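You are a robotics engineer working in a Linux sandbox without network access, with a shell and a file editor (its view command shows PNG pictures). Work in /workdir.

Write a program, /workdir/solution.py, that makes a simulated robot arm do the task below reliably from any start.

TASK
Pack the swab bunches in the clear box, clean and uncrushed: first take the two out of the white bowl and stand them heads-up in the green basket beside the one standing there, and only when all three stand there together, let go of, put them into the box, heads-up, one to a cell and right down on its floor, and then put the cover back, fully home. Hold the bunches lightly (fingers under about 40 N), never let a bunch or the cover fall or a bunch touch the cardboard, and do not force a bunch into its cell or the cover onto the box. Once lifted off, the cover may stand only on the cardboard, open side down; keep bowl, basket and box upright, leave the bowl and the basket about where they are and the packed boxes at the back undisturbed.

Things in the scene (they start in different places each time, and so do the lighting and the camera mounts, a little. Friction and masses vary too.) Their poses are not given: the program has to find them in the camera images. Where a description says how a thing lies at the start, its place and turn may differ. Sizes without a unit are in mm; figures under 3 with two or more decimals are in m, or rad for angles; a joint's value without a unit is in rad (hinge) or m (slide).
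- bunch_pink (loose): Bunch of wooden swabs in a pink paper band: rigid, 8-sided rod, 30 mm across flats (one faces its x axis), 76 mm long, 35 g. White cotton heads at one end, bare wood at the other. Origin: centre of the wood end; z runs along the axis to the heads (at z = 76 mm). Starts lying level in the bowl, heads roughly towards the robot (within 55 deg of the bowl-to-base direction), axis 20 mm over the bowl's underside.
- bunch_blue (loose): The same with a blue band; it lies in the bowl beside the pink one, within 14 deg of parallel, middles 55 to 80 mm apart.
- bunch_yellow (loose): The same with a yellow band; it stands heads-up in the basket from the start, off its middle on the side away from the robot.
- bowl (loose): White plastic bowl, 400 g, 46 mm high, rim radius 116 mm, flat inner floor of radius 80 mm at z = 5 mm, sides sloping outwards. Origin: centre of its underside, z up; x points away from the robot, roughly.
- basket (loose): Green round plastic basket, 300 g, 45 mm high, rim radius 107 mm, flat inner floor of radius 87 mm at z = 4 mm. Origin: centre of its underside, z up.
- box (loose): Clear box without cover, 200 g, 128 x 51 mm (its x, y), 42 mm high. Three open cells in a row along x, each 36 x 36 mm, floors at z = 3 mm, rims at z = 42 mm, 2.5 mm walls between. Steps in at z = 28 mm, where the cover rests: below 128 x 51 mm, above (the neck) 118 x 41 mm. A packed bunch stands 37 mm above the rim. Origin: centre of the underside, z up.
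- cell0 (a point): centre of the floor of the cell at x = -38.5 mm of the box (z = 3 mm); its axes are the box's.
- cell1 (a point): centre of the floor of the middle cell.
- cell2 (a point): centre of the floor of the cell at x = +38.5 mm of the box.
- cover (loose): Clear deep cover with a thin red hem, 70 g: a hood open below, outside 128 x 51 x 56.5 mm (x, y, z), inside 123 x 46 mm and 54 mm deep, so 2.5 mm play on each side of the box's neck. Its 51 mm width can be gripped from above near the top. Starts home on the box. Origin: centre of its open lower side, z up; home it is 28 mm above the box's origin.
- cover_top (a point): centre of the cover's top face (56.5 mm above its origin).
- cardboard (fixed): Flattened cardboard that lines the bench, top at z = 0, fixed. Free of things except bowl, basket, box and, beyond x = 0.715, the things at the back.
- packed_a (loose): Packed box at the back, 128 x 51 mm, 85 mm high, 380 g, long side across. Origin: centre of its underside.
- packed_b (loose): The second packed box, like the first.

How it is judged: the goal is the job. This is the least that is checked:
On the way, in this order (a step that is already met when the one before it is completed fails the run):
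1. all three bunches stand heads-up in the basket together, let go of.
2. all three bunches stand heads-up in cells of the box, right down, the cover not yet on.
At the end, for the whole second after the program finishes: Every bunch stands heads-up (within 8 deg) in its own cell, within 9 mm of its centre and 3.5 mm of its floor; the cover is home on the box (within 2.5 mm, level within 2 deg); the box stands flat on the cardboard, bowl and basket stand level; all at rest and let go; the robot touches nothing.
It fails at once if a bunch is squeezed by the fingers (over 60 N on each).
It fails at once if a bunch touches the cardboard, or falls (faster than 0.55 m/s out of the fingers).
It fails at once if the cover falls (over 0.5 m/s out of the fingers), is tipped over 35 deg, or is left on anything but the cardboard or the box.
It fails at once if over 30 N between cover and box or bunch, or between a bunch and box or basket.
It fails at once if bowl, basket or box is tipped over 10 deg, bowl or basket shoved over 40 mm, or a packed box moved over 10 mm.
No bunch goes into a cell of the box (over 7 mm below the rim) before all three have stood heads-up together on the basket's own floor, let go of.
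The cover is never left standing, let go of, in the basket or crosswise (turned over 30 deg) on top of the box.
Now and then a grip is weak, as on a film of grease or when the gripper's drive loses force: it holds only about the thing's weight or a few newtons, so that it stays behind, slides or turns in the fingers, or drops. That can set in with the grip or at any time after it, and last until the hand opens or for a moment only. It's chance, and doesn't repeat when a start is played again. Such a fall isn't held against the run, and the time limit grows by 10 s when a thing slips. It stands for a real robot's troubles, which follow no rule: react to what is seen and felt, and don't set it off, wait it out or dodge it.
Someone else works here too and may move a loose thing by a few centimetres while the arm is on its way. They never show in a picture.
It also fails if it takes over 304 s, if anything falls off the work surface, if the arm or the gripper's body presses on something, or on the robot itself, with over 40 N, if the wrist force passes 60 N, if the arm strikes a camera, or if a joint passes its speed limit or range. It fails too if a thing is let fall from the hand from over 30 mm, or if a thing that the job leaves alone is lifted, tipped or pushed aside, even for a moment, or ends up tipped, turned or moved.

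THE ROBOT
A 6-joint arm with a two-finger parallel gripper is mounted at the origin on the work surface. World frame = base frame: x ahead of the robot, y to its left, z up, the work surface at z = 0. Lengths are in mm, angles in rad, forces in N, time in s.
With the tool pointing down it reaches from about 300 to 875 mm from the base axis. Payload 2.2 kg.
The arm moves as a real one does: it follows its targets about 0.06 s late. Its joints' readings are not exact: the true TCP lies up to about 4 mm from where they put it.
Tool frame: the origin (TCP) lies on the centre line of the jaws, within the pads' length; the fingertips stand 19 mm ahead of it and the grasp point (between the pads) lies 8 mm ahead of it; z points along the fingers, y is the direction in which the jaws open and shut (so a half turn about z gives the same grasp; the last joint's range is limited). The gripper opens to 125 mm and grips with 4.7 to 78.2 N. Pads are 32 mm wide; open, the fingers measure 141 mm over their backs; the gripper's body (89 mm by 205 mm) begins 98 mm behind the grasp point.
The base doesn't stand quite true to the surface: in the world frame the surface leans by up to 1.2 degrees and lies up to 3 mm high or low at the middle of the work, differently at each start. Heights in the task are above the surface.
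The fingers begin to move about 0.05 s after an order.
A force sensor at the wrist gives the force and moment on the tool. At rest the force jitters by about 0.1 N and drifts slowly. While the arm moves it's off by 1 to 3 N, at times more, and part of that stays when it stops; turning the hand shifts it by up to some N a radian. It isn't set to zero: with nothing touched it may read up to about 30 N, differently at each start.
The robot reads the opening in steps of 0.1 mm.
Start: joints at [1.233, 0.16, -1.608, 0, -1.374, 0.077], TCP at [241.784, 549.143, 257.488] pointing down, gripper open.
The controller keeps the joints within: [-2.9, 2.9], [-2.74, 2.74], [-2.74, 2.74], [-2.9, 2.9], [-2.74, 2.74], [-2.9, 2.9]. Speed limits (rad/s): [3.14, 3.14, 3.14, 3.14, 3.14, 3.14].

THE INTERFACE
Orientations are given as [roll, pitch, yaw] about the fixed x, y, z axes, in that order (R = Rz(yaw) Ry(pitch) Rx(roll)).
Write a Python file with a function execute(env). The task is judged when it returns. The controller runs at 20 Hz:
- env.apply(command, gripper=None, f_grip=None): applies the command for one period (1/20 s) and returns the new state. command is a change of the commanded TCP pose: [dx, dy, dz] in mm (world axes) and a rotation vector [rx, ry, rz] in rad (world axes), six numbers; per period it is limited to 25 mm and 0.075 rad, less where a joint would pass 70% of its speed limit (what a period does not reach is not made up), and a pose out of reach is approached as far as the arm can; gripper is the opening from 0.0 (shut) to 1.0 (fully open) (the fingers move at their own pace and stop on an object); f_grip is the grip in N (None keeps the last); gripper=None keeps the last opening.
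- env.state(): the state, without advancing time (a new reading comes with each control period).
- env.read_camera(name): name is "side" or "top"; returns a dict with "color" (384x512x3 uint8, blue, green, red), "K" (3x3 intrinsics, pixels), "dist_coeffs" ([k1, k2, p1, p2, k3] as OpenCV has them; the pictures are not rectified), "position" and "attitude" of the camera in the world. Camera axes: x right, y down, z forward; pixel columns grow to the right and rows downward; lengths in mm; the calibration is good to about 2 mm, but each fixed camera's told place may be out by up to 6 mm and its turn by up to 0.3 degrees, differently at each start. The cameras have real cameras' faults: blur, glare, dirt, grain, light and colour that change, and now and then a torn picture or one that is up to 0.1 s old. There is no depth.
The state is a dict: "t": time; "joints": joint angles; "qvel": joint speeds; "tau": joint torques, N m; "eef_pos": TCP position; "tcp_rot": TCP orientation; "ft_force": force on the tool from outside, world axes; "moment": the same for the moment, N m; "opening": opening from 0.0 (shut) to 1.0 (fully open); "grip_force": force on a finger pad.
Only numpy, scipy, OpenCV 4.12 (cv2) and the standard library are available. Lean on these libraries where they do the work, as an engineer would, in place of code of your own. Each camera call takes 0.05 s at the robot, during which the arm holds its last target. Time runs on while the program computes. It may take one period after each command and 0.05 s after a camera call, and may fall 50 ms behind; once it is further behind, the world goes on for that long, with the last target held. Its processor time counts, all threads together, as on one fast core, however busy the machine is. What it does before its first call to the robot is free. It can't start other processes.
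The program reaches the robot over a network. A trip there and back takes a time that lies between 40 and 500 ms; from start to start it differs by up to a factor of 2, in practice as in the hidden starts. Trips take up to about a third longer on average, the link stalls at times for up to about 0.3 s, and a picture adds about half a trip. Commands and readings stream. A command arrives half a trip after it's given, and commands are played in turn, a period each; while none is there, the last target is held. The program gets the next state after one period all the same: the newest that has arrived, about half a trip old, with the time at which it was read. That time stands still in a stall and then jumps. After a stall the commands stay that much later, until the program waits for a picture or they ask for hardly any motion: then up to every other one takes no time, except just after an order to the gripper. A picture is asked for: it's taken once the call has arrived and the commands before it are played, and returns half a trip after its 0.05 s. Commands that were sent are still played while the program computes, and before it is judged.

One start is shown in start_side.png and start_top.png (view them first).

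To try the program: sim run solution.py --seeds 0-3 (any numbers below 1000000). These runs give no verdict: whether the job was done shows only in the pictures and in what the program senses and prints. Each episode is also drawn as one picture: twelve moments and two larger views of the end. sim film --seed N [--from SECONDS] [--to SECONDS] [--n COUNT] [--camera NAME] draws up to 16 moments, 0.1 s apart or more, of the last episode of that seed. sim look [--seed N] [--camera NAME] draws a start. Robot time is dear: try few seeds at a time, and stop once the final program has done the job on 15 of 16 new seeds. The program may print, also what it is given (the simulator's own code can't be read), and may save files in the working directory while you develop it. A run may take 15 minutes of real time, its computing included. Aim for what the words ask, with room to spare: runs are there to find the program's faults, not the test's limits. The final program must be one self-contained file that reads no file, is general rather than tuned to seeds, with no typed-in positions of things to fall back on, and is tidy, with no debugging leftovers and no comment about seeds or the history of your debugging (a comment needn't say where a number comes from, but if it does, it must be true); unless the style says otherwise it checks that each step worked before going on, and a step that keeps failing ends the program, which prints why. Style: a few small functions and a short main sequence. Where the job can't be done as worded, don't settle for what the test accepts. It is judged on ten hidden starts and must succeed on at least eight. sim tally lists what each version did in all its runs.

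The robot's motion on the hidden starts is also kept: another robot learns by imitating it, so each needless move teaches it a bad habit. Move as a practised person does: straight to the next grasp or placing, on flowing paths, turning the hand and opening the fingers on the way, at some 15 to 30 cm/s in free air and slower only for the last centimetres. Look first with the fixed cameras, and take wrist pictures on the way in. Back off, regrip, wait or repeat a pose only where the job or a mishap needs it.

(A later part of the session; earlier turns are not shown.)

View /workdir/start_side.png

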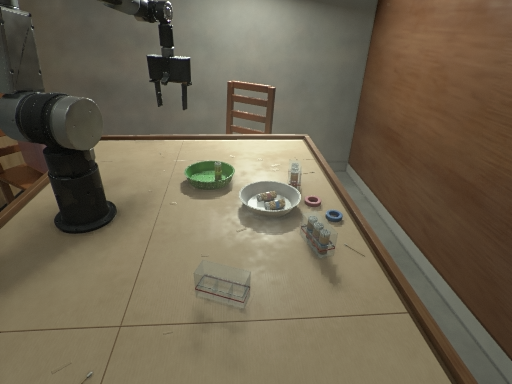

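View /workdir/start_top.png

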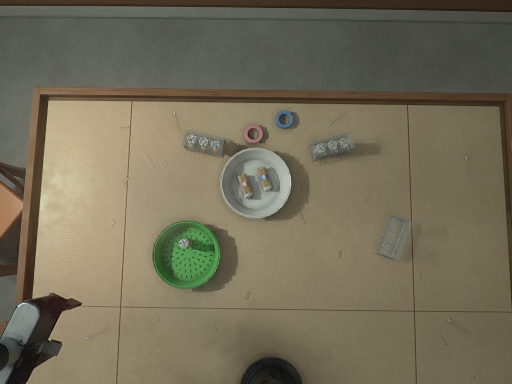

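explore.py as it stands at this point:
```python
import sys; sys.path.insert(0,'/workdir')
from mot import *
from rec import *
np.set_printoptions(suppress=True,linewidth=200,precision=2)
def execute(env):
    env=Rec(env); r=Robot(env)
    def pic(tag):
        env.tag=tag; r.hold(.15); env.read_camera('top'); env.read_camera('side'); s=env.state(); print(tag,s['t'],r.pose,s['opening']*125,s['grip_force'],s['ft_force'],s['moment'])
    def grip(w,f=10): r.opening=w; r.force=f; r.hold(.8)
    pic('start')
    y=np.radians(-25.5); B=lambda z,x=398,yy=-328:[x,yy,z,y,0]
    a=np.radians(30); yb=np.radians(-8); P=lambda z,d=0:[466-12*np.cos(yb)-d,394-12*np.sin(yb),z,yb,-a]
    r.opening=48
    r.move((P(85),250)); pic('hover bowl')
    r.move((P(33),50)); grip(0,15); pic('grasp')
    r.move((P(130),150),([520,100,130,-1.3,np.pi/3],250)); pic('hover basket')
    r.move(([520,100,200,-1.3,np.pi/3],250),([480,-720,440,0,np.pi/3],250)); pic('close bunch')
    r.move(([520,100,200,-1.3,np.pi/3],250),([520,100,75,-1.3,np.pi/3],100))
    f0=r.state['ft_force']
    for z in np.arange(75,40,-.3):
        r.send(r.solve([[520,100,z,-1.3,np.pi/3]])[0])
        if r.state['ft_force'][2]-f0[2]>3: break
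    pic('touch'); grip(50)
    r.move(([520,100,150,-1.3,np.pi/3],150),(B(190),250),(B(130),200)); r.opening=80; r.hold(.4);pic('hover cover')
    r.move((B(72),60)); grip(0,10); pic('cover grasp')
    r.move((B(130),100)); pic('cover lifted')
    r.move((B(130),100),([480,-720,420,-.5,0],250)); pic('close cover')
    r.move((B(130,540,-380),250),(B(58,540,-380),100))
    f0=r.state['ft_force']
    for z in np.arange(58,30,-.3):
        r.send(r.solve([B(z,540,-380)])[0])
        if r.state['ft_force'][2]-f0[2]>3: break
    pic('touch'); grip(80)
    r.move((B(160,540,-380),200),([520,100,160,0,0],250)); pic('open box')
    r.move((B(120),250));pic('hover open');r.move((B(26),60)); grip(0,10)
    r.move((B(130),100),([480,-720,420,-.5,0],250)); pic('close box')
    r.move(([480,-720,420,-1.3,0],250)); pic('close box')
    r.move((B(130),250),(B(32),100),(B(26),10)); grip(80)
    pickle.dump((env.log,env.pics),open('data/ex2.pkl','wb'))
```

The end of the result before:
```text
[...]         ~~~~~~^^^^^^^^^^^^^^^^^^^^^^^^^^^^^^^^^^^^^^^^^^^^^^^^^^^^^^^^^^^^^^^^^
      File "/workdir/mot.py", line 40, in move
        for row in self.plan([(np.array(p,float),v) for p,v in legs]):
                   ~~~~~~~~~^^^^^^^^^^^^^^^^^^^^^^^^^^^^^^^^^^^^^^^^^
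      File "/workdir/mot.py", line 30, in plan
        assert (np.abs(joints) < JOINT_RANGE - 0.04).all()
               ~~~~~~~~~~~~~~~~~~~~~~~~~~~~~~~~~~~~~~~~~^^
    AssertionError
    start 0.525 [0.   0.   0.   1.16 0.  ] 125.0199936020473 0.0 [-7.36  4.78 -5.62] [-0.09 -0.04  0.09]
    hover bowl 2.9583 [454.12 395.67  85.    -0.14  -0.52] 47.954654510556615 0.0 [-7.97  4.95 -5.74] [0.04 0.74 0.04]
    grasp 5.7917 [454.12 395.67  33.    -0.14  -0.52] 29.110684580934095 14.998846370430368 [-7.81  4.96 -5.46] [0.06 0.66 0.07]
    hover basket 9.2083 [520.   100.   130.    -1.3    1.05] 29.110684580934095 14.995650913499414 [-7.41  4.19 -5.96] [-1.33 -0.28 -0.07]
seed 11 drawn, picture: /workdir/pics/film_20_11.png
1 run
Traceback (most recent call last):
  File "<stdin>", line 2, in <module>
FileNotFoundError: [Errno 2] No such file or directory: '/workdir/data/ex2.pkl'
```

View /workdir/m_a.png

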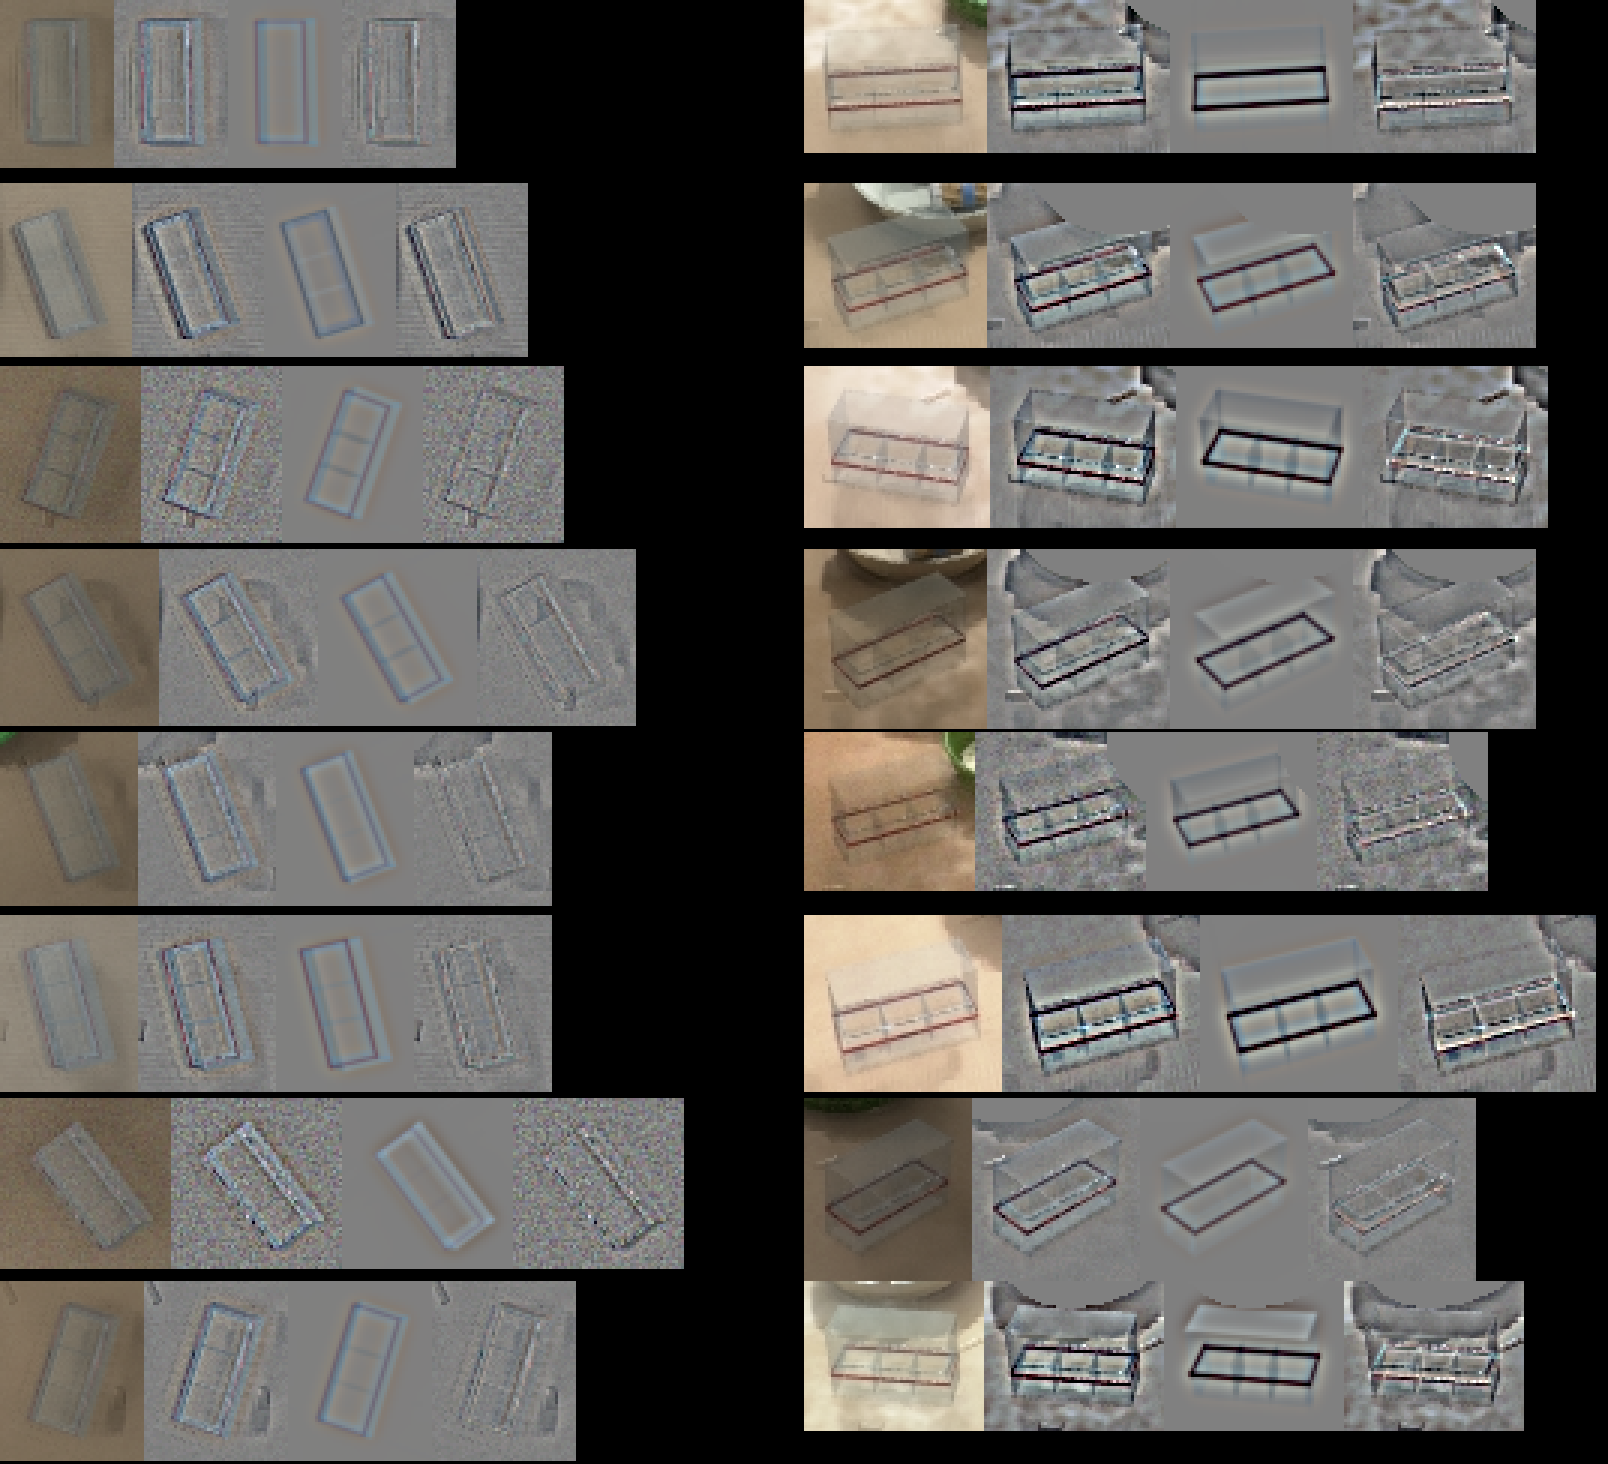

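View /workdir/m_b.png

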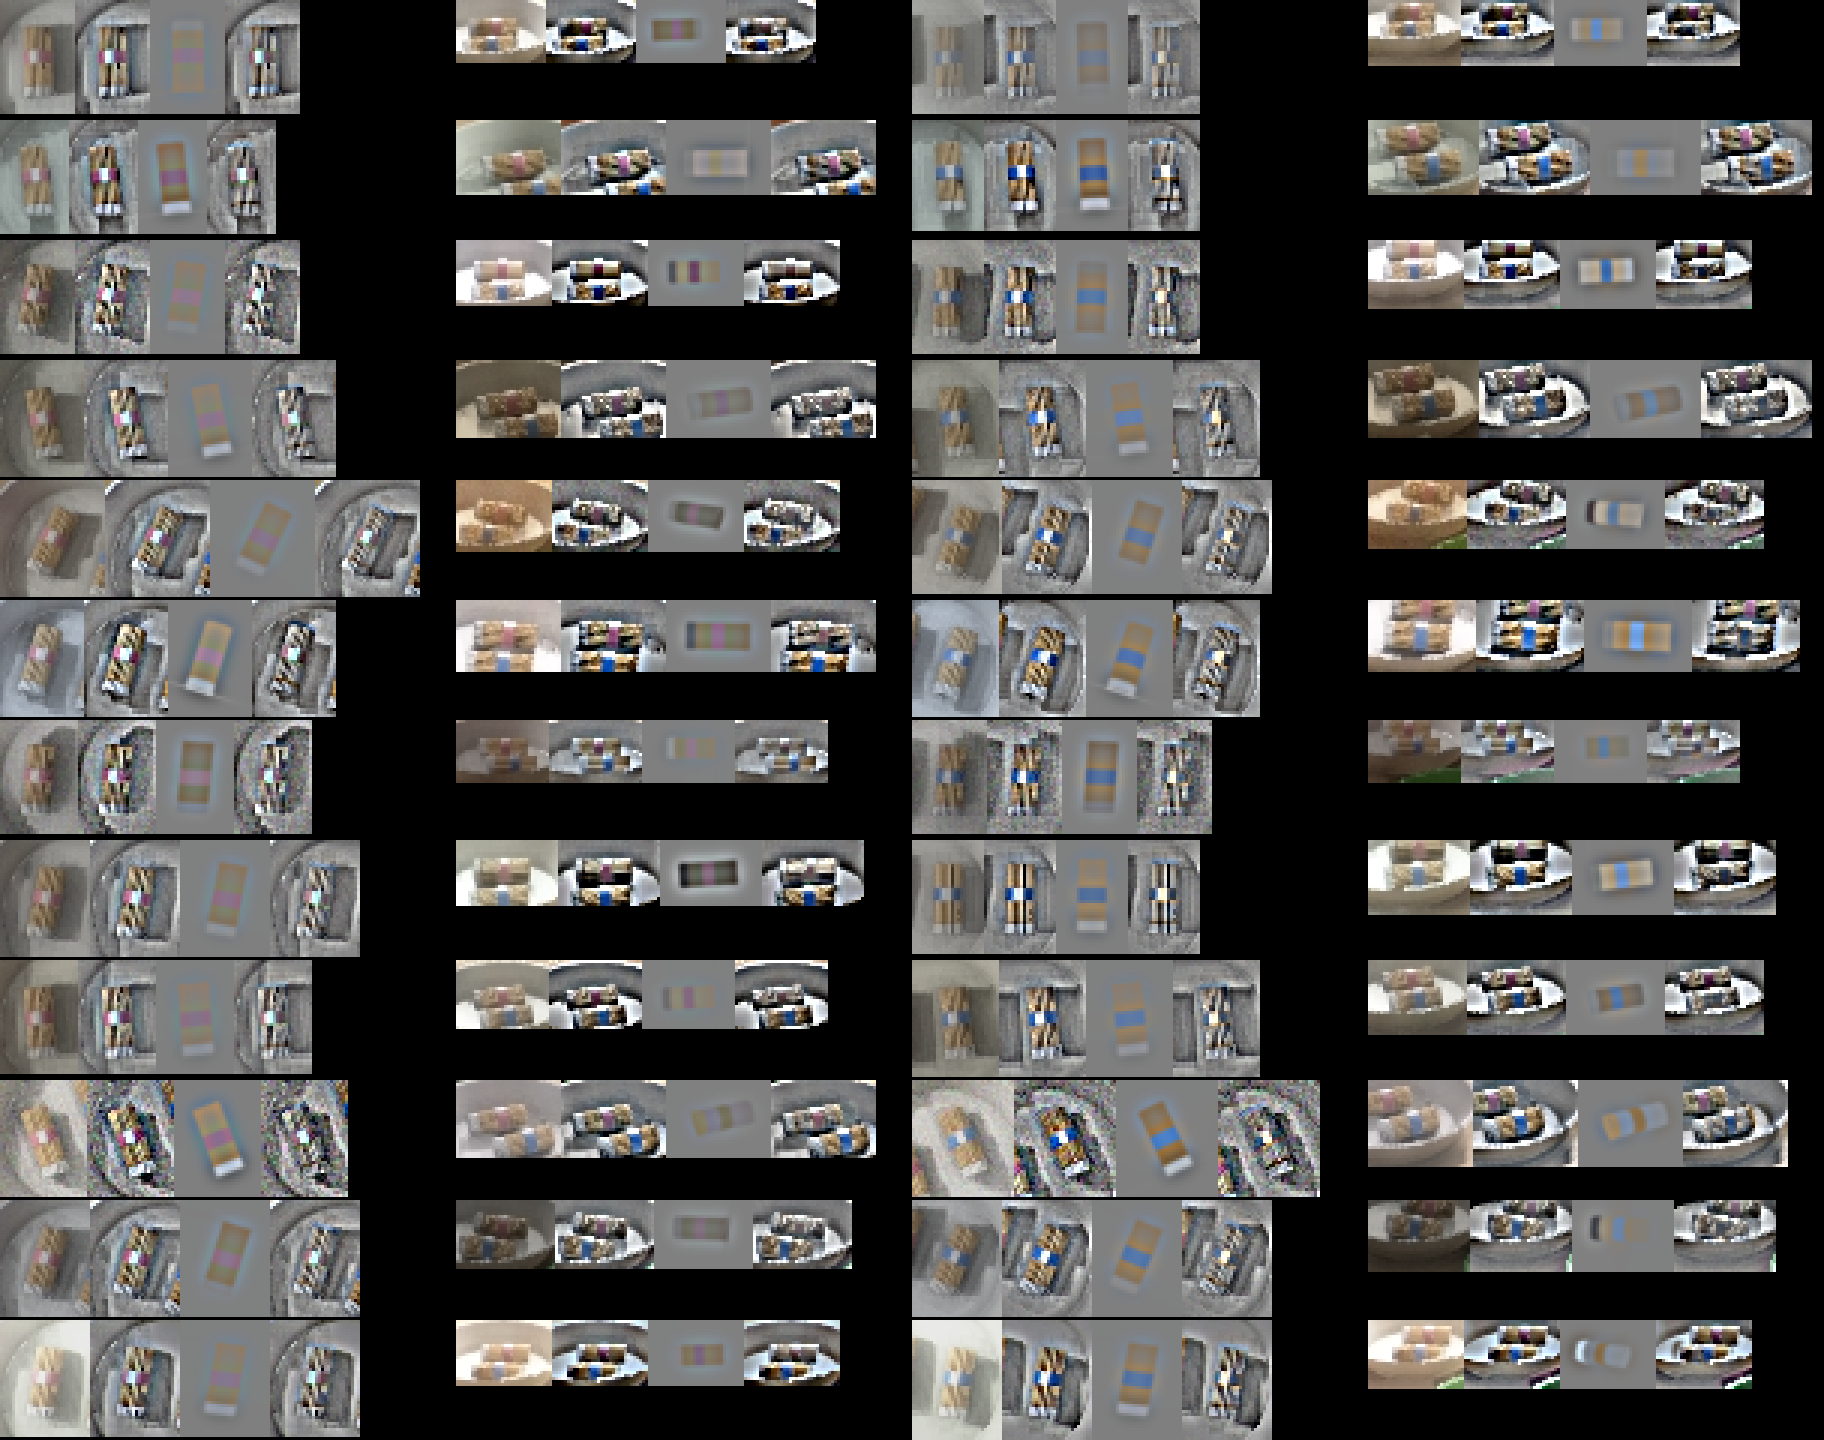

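```bash
cd /workdir; sed -i 's/\[480,-720,440,0,np.pi\/3\]/[400,-660,380,0.9,np.pi\/3]/; s/\[480,-720,420,/[460,-680,360,/g' explore.py
cat > fake.py <<'E'
import explore,numpy as np
class F:
    def state(s): return dict(t=0,opening=1,grip_force=0,ft_force=np.zeros(3),moment=0)
    def apply(s,*a): return s.state()
    def read_camera(s,n): return {}
explore.execute(F())
E
python3 fake.py >/dev/null && sim run explore.py --seeds 11; python3 - <<'E'
import pickle,cv2,numpy as np
log,pics=pickle.load(open('/workdir/data/ex2.pkl','rb'))
T=[p[1]['color'] for p in pics]
cv2.imwrite('m_a.png',np.vstack([np.hstack(T[i:i+4]) for i in(2,6,10,14)]))
cv2.imwrite('m_b.png',np.vstack([np.hstack(T[i:i+4]) for i in(18,22,26)]))
E
```

```text
seed 11: ran (63.58 s)
  peaks (forces smoothed over 0.04 s; joint_speed as a share of its limit): {'wrist_N': 7.91, 'joint_speed': 0.41}
  printed:
    start 0.525 [0.   0.   0.   1.16 0.  ] 125.0199936020473 0.0 [-7.36  4.78 -5.62] [-0.09 -0.04  0.09]
    hover bowl 2.9583 [454.12 395.67  85.    -0.14  -0.52] 47.954654510556615 0.0 [-7.97  4.95 -5.74] [0.04 0.74 0.04]
    grasp 5.7917 [454.12 395.67  33.    -0.14  -0.52] 29.890435060780543 1.1003332467953442 [-7.84  4.92 -5.89] [0.05 0.73 0.06]
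    hover basket 9.2083 [520.   100.   130.    -1.3    1.05] 0.519833653230966 0.0 [-7.44  4.22 -5.63] [-1.25 -0.26 -0.06]
    close bunch 13.7 [ 400.   -660.    380.      0.9     1.05] 0.519833653230966 0.0 [-7.57  5.12 -5.84] [ 1.06 -0.78  0.08]
    touch 25.0083 [520.   100.    75.    -1.3    1.05] 0.519833653230966 0.0 [-7.51  4.6  -5.88] [-1.25 -0.26 -0.05]
    hover cover 30.0417 [ 398.   -328.    130.     -0.45    0.  ] 80.05438259756876 0.0 [-8.09  4.93 -5.65] [-0.01  0.03  0.04]
    cover grasp 32.8167 [ 398.   -328.     72.     -0.45    0.  ] 50.94369801663467 9.999920725822449 [-7.64  4.88 -5.15] [-0.04 -0.01  0.04]
    cover lifted 34.4 [ 398.   -328.    130.     -0.45    0.  ] 50.94369801663467 10.000152066349983 [-8.03  4.98 -6.26] [-0.02  0.05  0.04]
    close cover 37.1417 [ 460.  -680.   360.    -0.5    0. ] 50.94369801663467 9.999866466969252 [-8.13  4.5  -6.7 ] [-0.02  0.03  0.05]
    touch 42.0 [ 540.   -380.     58.     -0.45    0.  ] 50.94369801663467 10.000143460929394 [-8.53  6.42  0.08] [0.27 0.35 0.01]
    open box 46.375 [520. 100. 160.   0.   0.] 80.05438259756876 0.0 [-8.05  4.94 -5.53] [-0.04  0.03  0.08]
    hover open 49.15 [ 398.   -328.    120.     -0.45    0.  ] 80.05438259756876 0.0 [-7.77  4.98 -5.76] [-0.02  0.03  0.03]
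    close box 55.875 [ 460.  -680.   360.    -0.5    0. ] 50.94369801663467 9.993613511323929 [-7.96  4.73 -7.96] [-0.03  0.03  0.04]
    close box 57.6 [ 460.  -680.   360.    -1.3    0. ] 50.94369801663467 9.993643015623093 [-7.76  5.29 -7.53] [ 0.03  0.02 -0.05]
seed 11 drawn, picture: /workdir/pics/film_21_11.png
1 run
```

View /workdir/m_a.png

View /workdir/m_b.png

```bash
cd /workdir; python3 - <<'E'
import pickle,cv2,numpy as np
np.set_printoptions(suppress=True,linewidth=200,precision=2)
log,pics=pickle.load(open('/workdir/data/ex2.pkl','rb'))
for c,g,f,s in log:
    if 4.2<s['t']<7.2 or 31.4<s['t']<32.3 or 40.8<s['t']<42.6: print('%.2f'%s['t'],g,s['eef_pos'],'%.1f %.1f'%(s['opening']*125,s['grip_force']),s['ft_force'])
E
```

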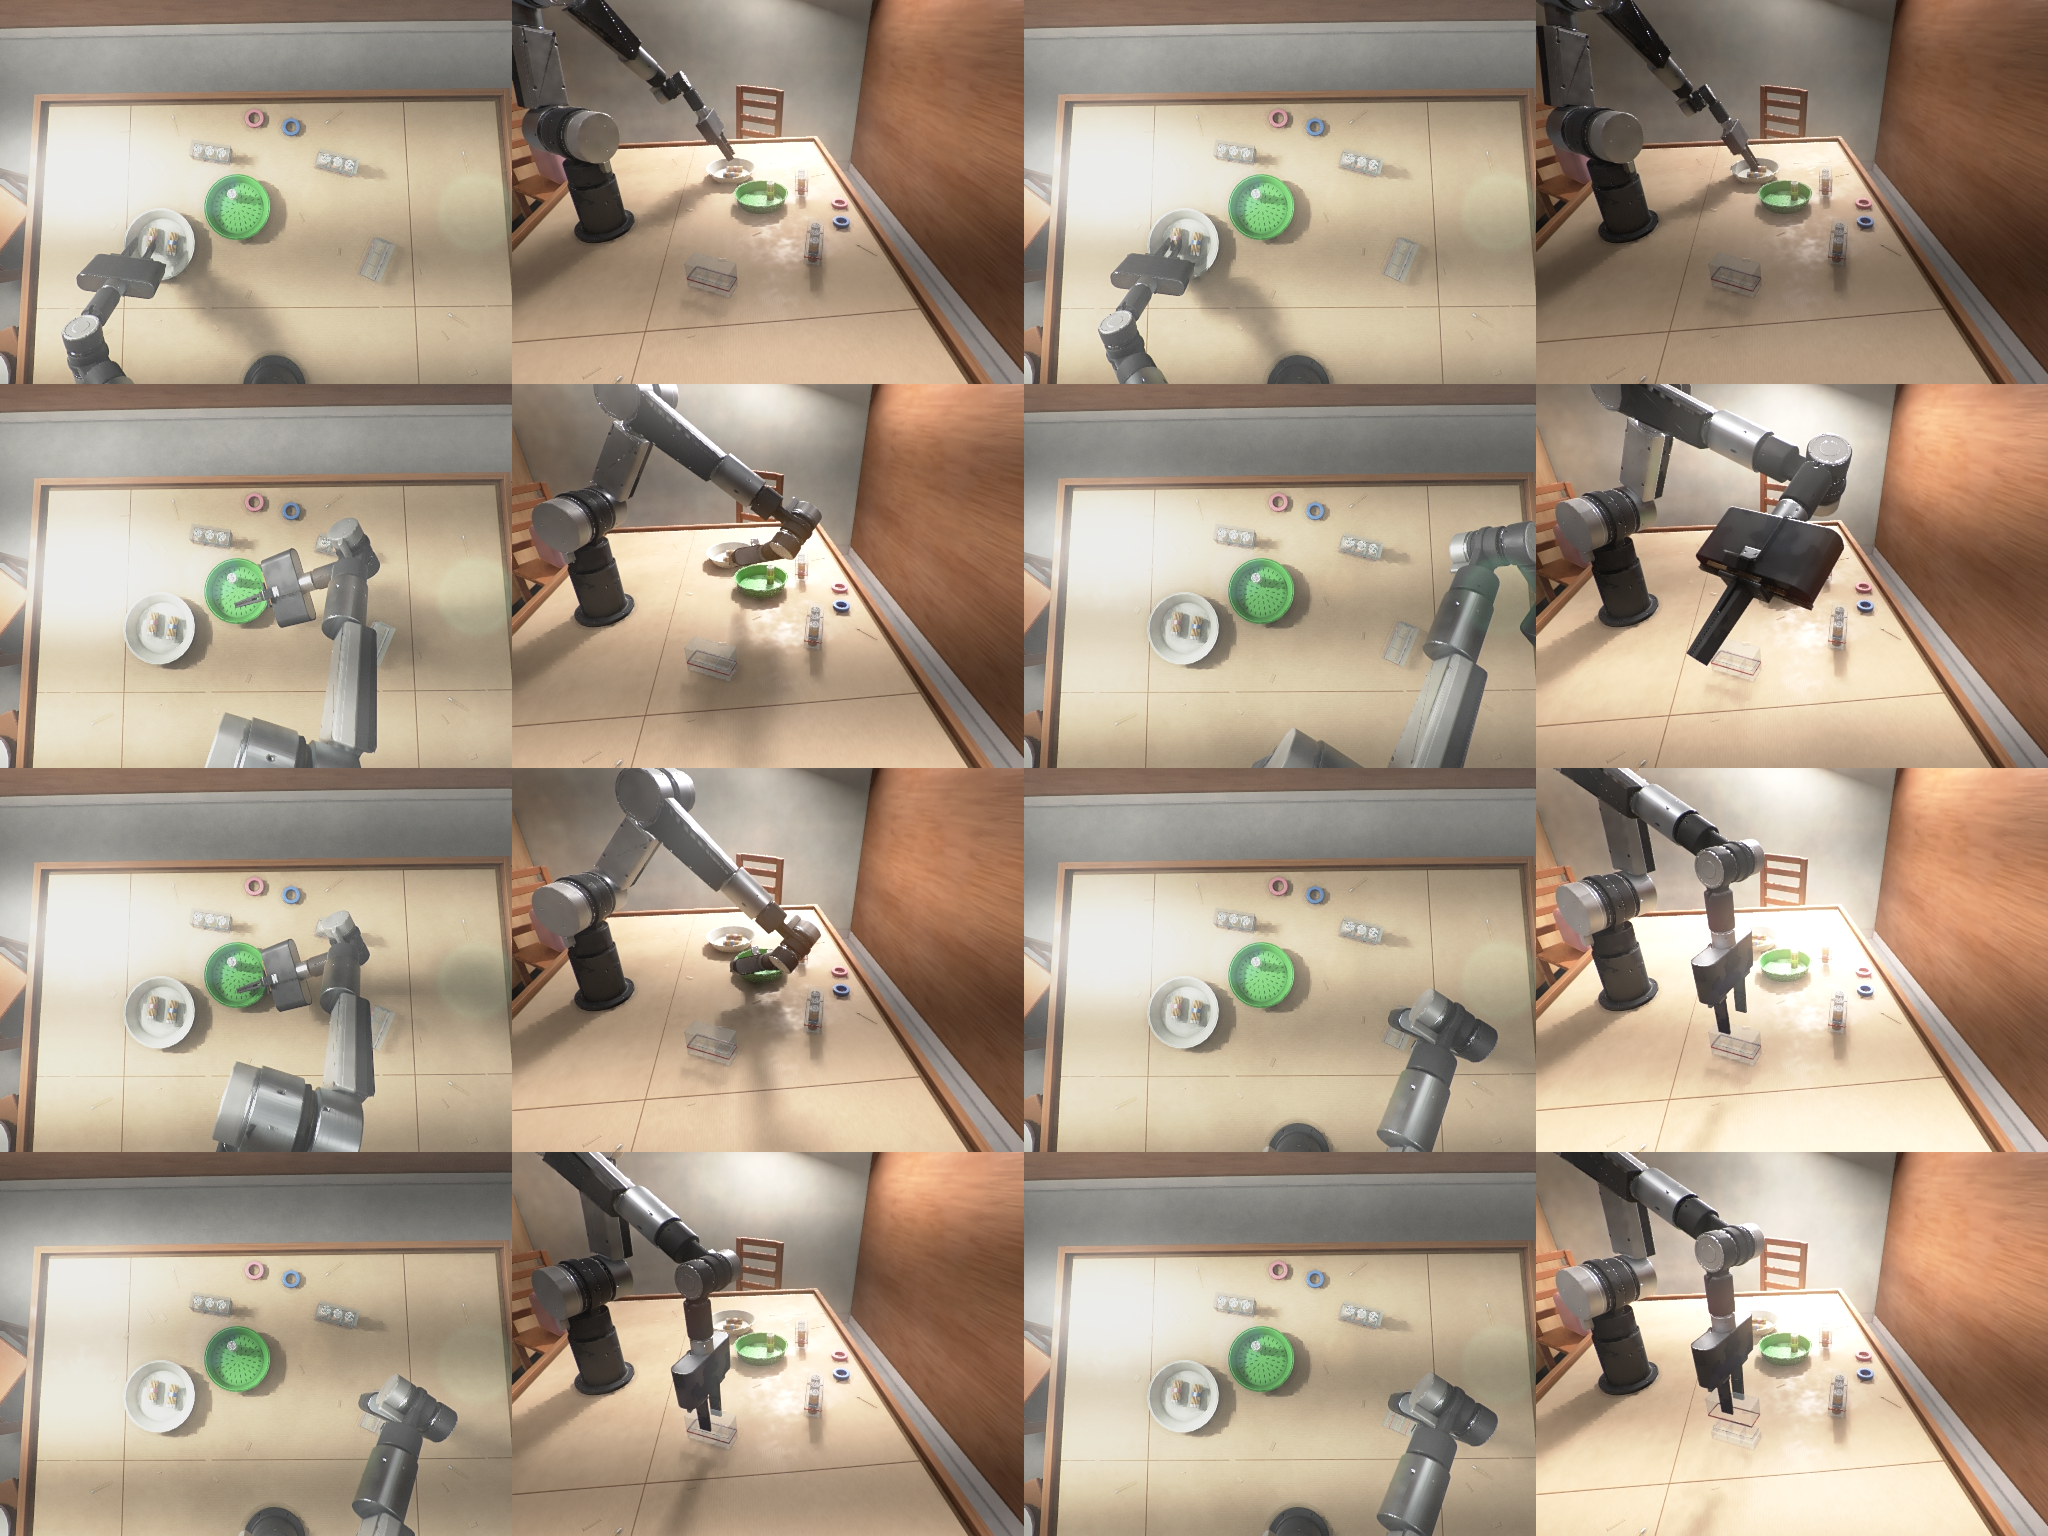

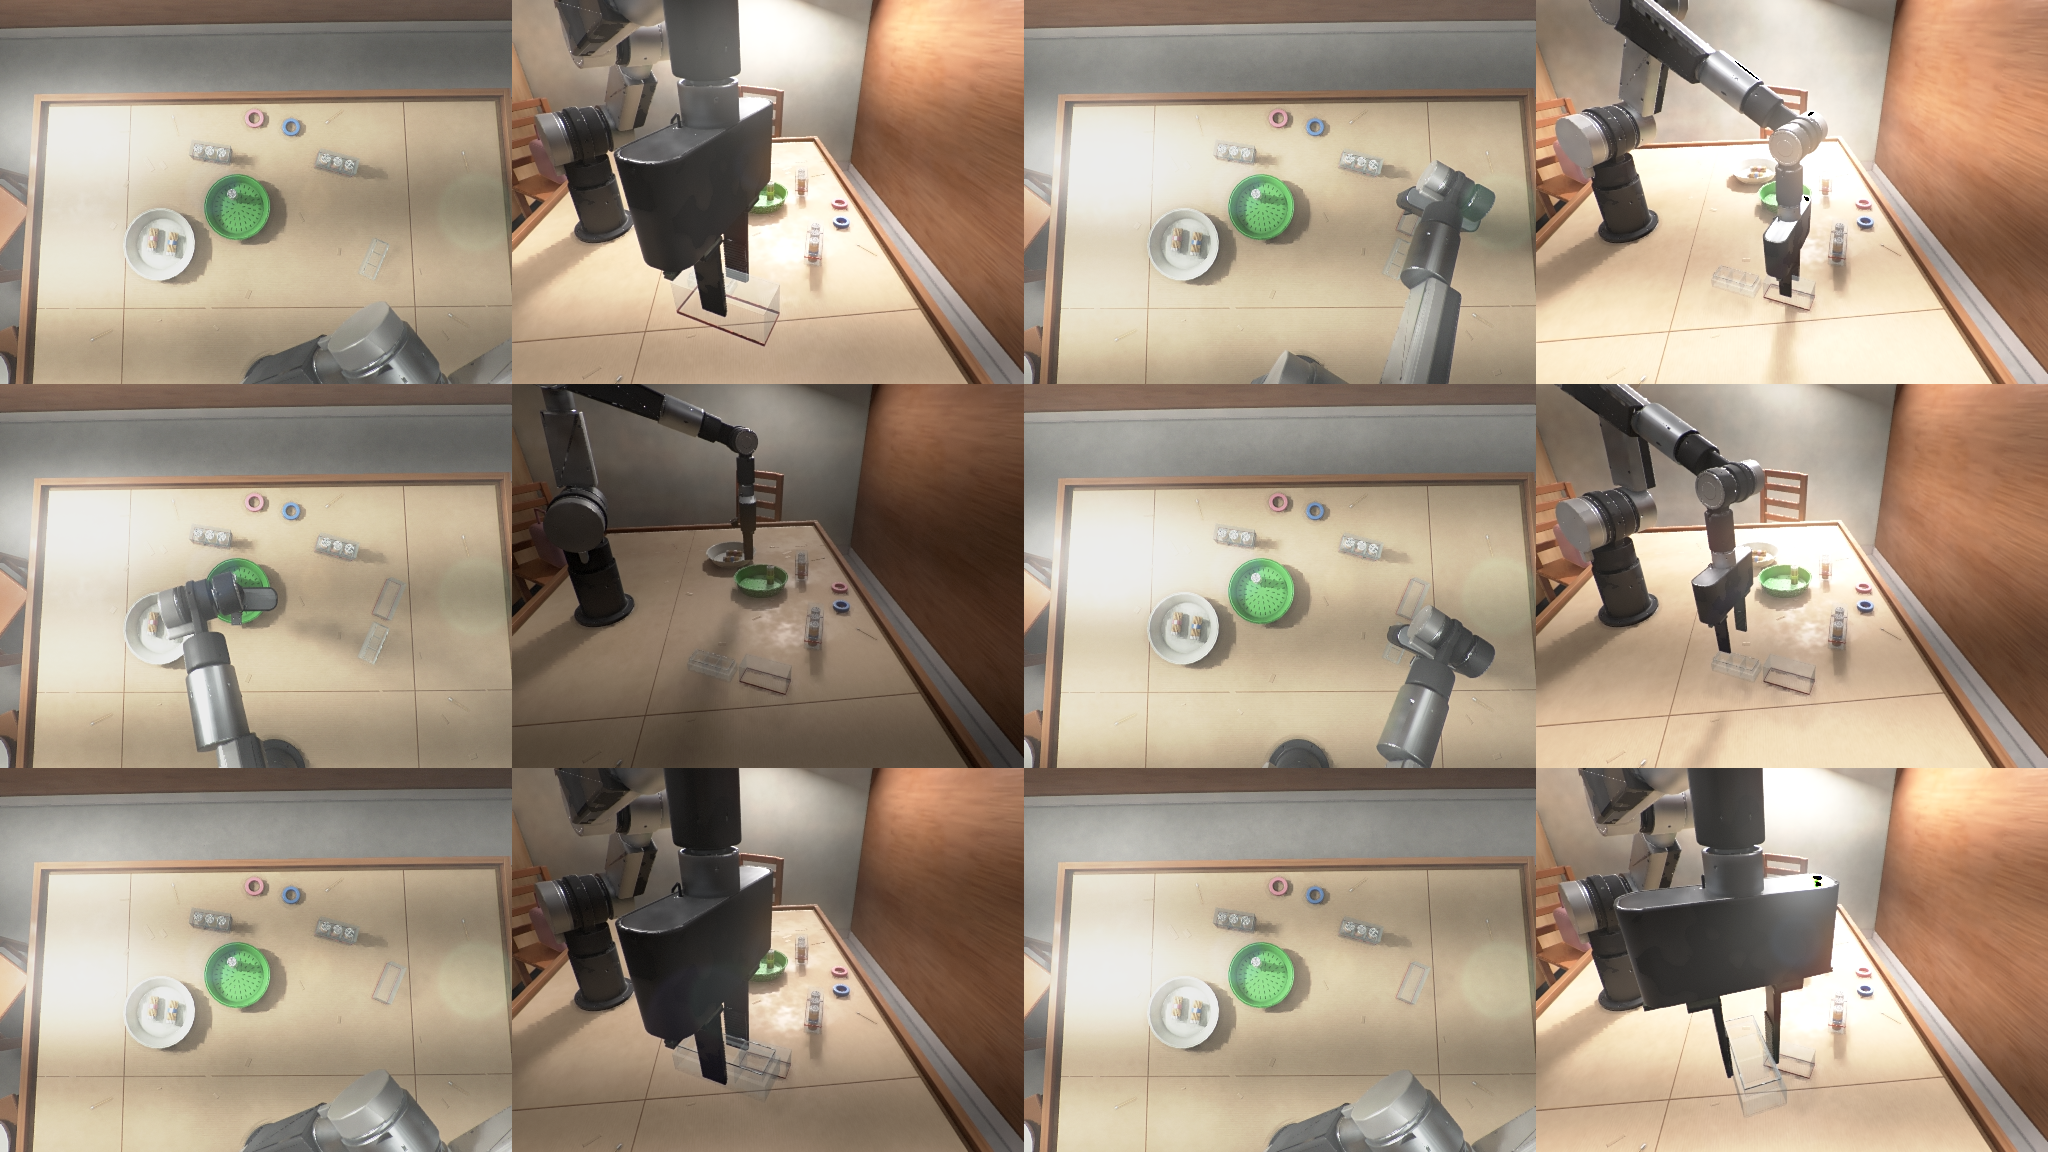

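```text
4.21 0.384 [450.77 396.93  57.16] 48.0 0.0 [-8.58  4.6  -6.42]
4.26 0.384 [450.51 396.32  54.02] 48.0 0.0 [-8.09  5.21 -6.9 ]
4.30 0.384 [450.43 396.13  51.7 ] 48.0 0.0 [-8.41  5.01 -7.3 ]
4.36 0.384 [450.47 396.22  48.76] 48.0 0.0 [-7.07  5.06 -6.28]
4.41 0.384 [450.49 396.28  46.39] 48.0 0.0 [-7.64  4.76 -5.66]
4.46 0.0 [450.46 396.23  44.17] 48.0 0.0 [-8.25  5.29 -5.85]
4.51 0.0 [450.38 396.09  42.27] 48.0 0.0 [-8.48  5.19 -5.97]
4.56 0.0 [450.33 395.97  40.87] 48.0 0.0 [-8.26  4.85 -6.5 ]
4.60 0.0 [450.31 395.96  40.16] 48.0 0.0 [-8.19  5.38 -6.22]
4.66 0.0 [450.36 396.08  39.79] 48.0 0.0 [-8.09  4.9  -5.94]
4.71 0.0 [450.44 396.28  39.86] 46.9 0.0 [-8.08  4.87 -5.8 ]
4.74 0.0 [450.49 396.4   39.96] 42.0 0.0 [-7.99  5.43 -5.98]
4.81 0.0 [450.5  396.38  39.93] 29.2 15.1 [-7.8   5.04 -5.2 ]
4.86 0.0 [450.5  396.38  39.94] 29.1 15.0 [-7.97  4.97 -5.57]
4.91 0.0 [450.5  396.38  39.94] 29.1 15.0 [-7.9   5.17 -5.58]
4.96 0.0 [450.49 396.38  39.94] 29.1 15.0 [-7.75  4.94 -5.69]
4.99 0.0 [450.49 396.37  39.94] 29.2 11.2 [-7.95  5.1  -5.64]
5.06 0.0 [450.49 396.39  39.94] 29.9 1.5 [-7.8   5.15 -5.67]
5.10 0.0 [450.49 396.39  39.93] 29.9 1.2 [-8.03  4.77 -5.83]
5.16 0.0 [450.48 396.38  39.92] 29.9 1.1 [-7.72  5.07 -5.84]
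5.19 0.0 [450.48 396.38  39.92] 29.9 1.1 [-7.76  5.1  -5.64]
5.25 0.0 [450.49 396.38  39.93] 29.9 1.1 [-7.76  4.98 -5.98]
5.30 0.0 [450.48 396.38  39.92] 29.9 1.1 [-7.83  5.29 -5.83]
5.36 0.0 [450.49 396.38  39.92] 29.9 1.1 [-7.87  4.98 -5.87]
5.83 0.0 [450.45 396.33  39.88] 29.9 1.1 [-7.84  5.14 -5.62]
5.89 0.0 [450.37 396.18  39.76] 29.9 1.1 [-7.8   4.87 -5.57]
5.94 0.0 [450.36 396.14  39.74] 29.9 1.1 [-7.82  4.82 -5.9 ]
5.99 0.0 [450.35 396.15  39.74] 29.9 1.1 [-7.72  4.9  -5.99]
6.04 0.0 [450.32 396.12  39.9 ] 29.9 1.1 [-8.04  4.78 -6.39]
6.08 0.0 [450.16 396.06  40.49] 29.9 1.1 [-8.27  5.55 -6.58]
6.14 0.0 [449.94 395.1   42.71] 29.6 1.1 [-7.68  5.07 -6.83]
6.18 0.0 [449.84 393.91  45.43] 25.2 1.4 [-9.02  4.79 -6.16]
6.24 0.0 [450.25 393.39  51.84] 12.2 1.4 [-7.39  4.29 -5.68]
6.28 0.0 [450.49 393.73  57.71] 5.5 0.0 [-7.57  4.75 -7.01]
6.34 0.0 [450.75 394.49  66.92] 1.6 0.0 [-7.69  3.6  -7.2 ]
6.39 0.0 [451.03 395.33  75.32] 0.5 0.0 [-8.42  5.   -6.25]
6.44 0.0 [451.23 396.1   83.49] 0.5 0.0 [-8.66  4.17 -5.69]
6.48 0.0 [451.37 396.79  89.51] 0.5 0.0 [-8.55  6.51 -6.11]
6.54 0.0 [450.86 396.14  97.08] 0.5 0.0 [-8.27  5.05 -6.66]
6.59 0.0 [450.57 395.61 104.11] 0.5 0.0 [-8.34  5.08 -5.98]
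6.64 0.0 [450.76 396.33 111.15] 0.5 0.0 [-8.1   6.41 -5.19]
6.69 0.0 [450.43 395.92 117.49] 0.5 0.0 [-7.79  5.31 -6.44]
6.74 0.0 [449.77 395.   123.55] 0.5 0.0 [-8.48  6.18 -5.26]
6.79 0.0 [450.   393.26 129.05] 0.5 0.0 [-8.74  5.83 -6.37]
6.84 0.0 [450.98 389.36 133.19] 0.5 0.0 [-9.5  6.3 -5.4]
6.89 0.0 [452.36 383.61 135.65] 0.5 0.0 [-8.21  6.02 -4.44]
6.92 0.0 [453.57 378.91 136.6 ] 0.5 0.0 [-7.51  4.4  -4.54]
6.99 0.0 [456.5  368.35 137.93] 0.5 0.0 [-7.33  4.99 -5.41]
7.04 0.0 [459.08 360.29 138.4 ] 0.5 0.0 [-7.54  5.93 -5.71]
7.09 0.0 [461.44 351.76 138.44] 0.5 0.0 [-8.45  5.14 -4.94]
7.14 0.0 [463.64 343.23 138.33] 0.5 0.0 [-7.68  5.61 -4.9 ]
7.18 0.0 [465.43 336.17 138.26] 0.5 0.0 [-9.41  5.12 -5.44]
31.45 0.64 [ 397.88 -327.77   80.58] 80.1 0.0 [-7.95  5.14 -6.4 ]
31.49 0.0 [ 397.95 -327.81   80.08] 80.1 0.0 [-7.62  5.01 -6.03]
31.55 0.0 [ 398.13 -327.94   79.94] 80.1 0.0 [-8.06  5.54 -5.88]
31.59 0.0 [ 398.3  -328.06   80.06] 80.1 0.0 [-7.95  5.11 -5.45]
31.65 0.0 [ 398.36 -328.09   80.07] 78.0 0.0 [-7.79  5.04 -5.69]
31.68 0.0 [ 398.26 -328.03   80.  ] 72.4 0.0 [-7.96  5.   -5.78]
31.74 0.0 [ 398.24 -328.01   79.98] 58.7 0.0 [-7.77  5.14 -5.83]
31.80 0.0 [ 398.35 -328.11   80.06] 50.9 10.0 [-7.58  4.6  -5.81]
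31.85 0.0 [ 398.31 -328.06   80.03] 50.9 10.0 [-7.69  4.83 -5.72]
31.90 0.0 [ 398.3  -328.05   80.03] 50.9 10.0 [-7.74  5.13 -5.65]
31.95 0.0 [ 398.31 -328.05   80.03] 50.9 10.0 [-7.77  5.01 -5.65]
32.00 0.0 [ 398.3  -328.05   80.03] 50.9 10.0 [-7.67  4.78 -5.55]
32.05 0.0 [ 398.31 -328.05   80.03] 50.9 10.0 [-7.6   5.04 -5.68]
32.09 0.0 [ 398.3  -328.05   80.02] 50.9 10.0 [-7.83  5.02 -5.73]
32.14 0.0 [ 398.3  -328.05   80.03] 50.9 10.0 [-7.98  4.97 -5.59]
32.19 0.0 [ 398.3  -328.05   80.03] 50.9 10.0 [-7.8   5.04 -5.6 ]
32.24 0.0 [ 398.31 -328.05   80.03] 50.9 10.0 [-7.72  4.86 -5.58]
40.84 0.0 [ 540.32 -379.95   61.59] 50.9 10.0 [-7.67  4.82 -6.28]
40.89 0.0 [ 540.3  -379.97   61.28] 50.9 10.0 [-7.8   4.77 -6.01]
40.92 0.0 [ 540.28 -379.98   61.08] 50.9 10.0 [-8.02  4.76 -5.99]
40.99 0.0 [ 540.29 -379.94   60.67] 50.9 10.0 [-7.82  5.33 -6.2 ]
41.03 0.0 [ 540.29 -379.93   60.41] 50.9 10.0 [-7.95  5.09 -6.06]
41.08 0.0 [ 540.27 -379.96   60.11] 50.9 10.0 [-7.79  5.06 -5.86]
41.14 0.0 [ 540.26 -379.94   59.75] 50.9 10.0 [-7.9   5.05 -6.1 ]
41.19 0.0 [ 540.27 -379.93   59.45] 50.9 10.0 [-7.84  4.78 -6.35]
41.24 0.0 [ 540.26 -379.94   59.15] 50.9 10.0 [-8.17  4.97 -6.1 ]
41.29 0.0 [ 540.25 -379.95   58.85] 50.9 10.0 [-7.99  4.69 -6.02]
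41.34 0.0 [ 540.26 -379.93   58.55] 50.9 10.0 [-7.89  4.9  -5.98]
41.38 0.0 [ 540.26 -379.93   58.3 ] 50.9 10.0 [-7.92  4.9  -6.22]
41.44 0.0 [ 540.29 -379.97   58.05] 50.9 10.0 [-7.58  5.14 -4.69]
41.49 0.0 [ 540.31 -379.96   58.02] 50.9 10.0 [-7.9   5.03 -4.41]
41.54 0.0 [ 540.4  -380.01   57.91] 50.9 10.0 [-8.42  5.43 -3.67]
41.59 0.0 [ 540.56 -380.07   57.7 ] 50.9 10.0 [-7.45  5.66 -1.42]
42.05 0.64 [ 540.58 -380.09   57.69] 50.9 10.0 [-8.6   6.29  0.09]
42.09 0.64 [ 540.58 -380.09   57.69] 50.9 10.0 [-8.57  6.45  0.17]
42.15 0.64 [ 540.58 -380.09   57.69] 50.9 10.0 [-8.63  6.27  0.22]
42.20 0.64 [ 540.86 -380.32   57.04] 56.9 0.0 [-7.47  4.51 -5.74]
42.25 0.64 [ 540.17 -379.9    56.27] 68.0 0.0 [-8.41  5.43 -6.01]
42.30 0.64 [ 540.11 -379.73   55.97] 75.8 0.0 [-7.84  4.76 -5.76]
42.35 0.64 [ 540.18 -379.72   56.04] 78.5 0.0 [-8.04  4.83 -5.47]
42.40 0.64 [ 540.21 -379.84   56.12] 79.5 0.0 [-7.66  4.95 -5.53]
42.45 0.64 [ 540.14 -379.8    56.05] 79.8 0.0 [-7.88  4.94 -5.59]
42.50 0.64 [ 540.11 -379.7    55.98] 79.9 0.0 [-7.54  5.01 -5.78]
42.54 0.64 [ 540.16 -379.74   56.03] 79.9 0.0 [-7.73  4.88 -6.02]
```

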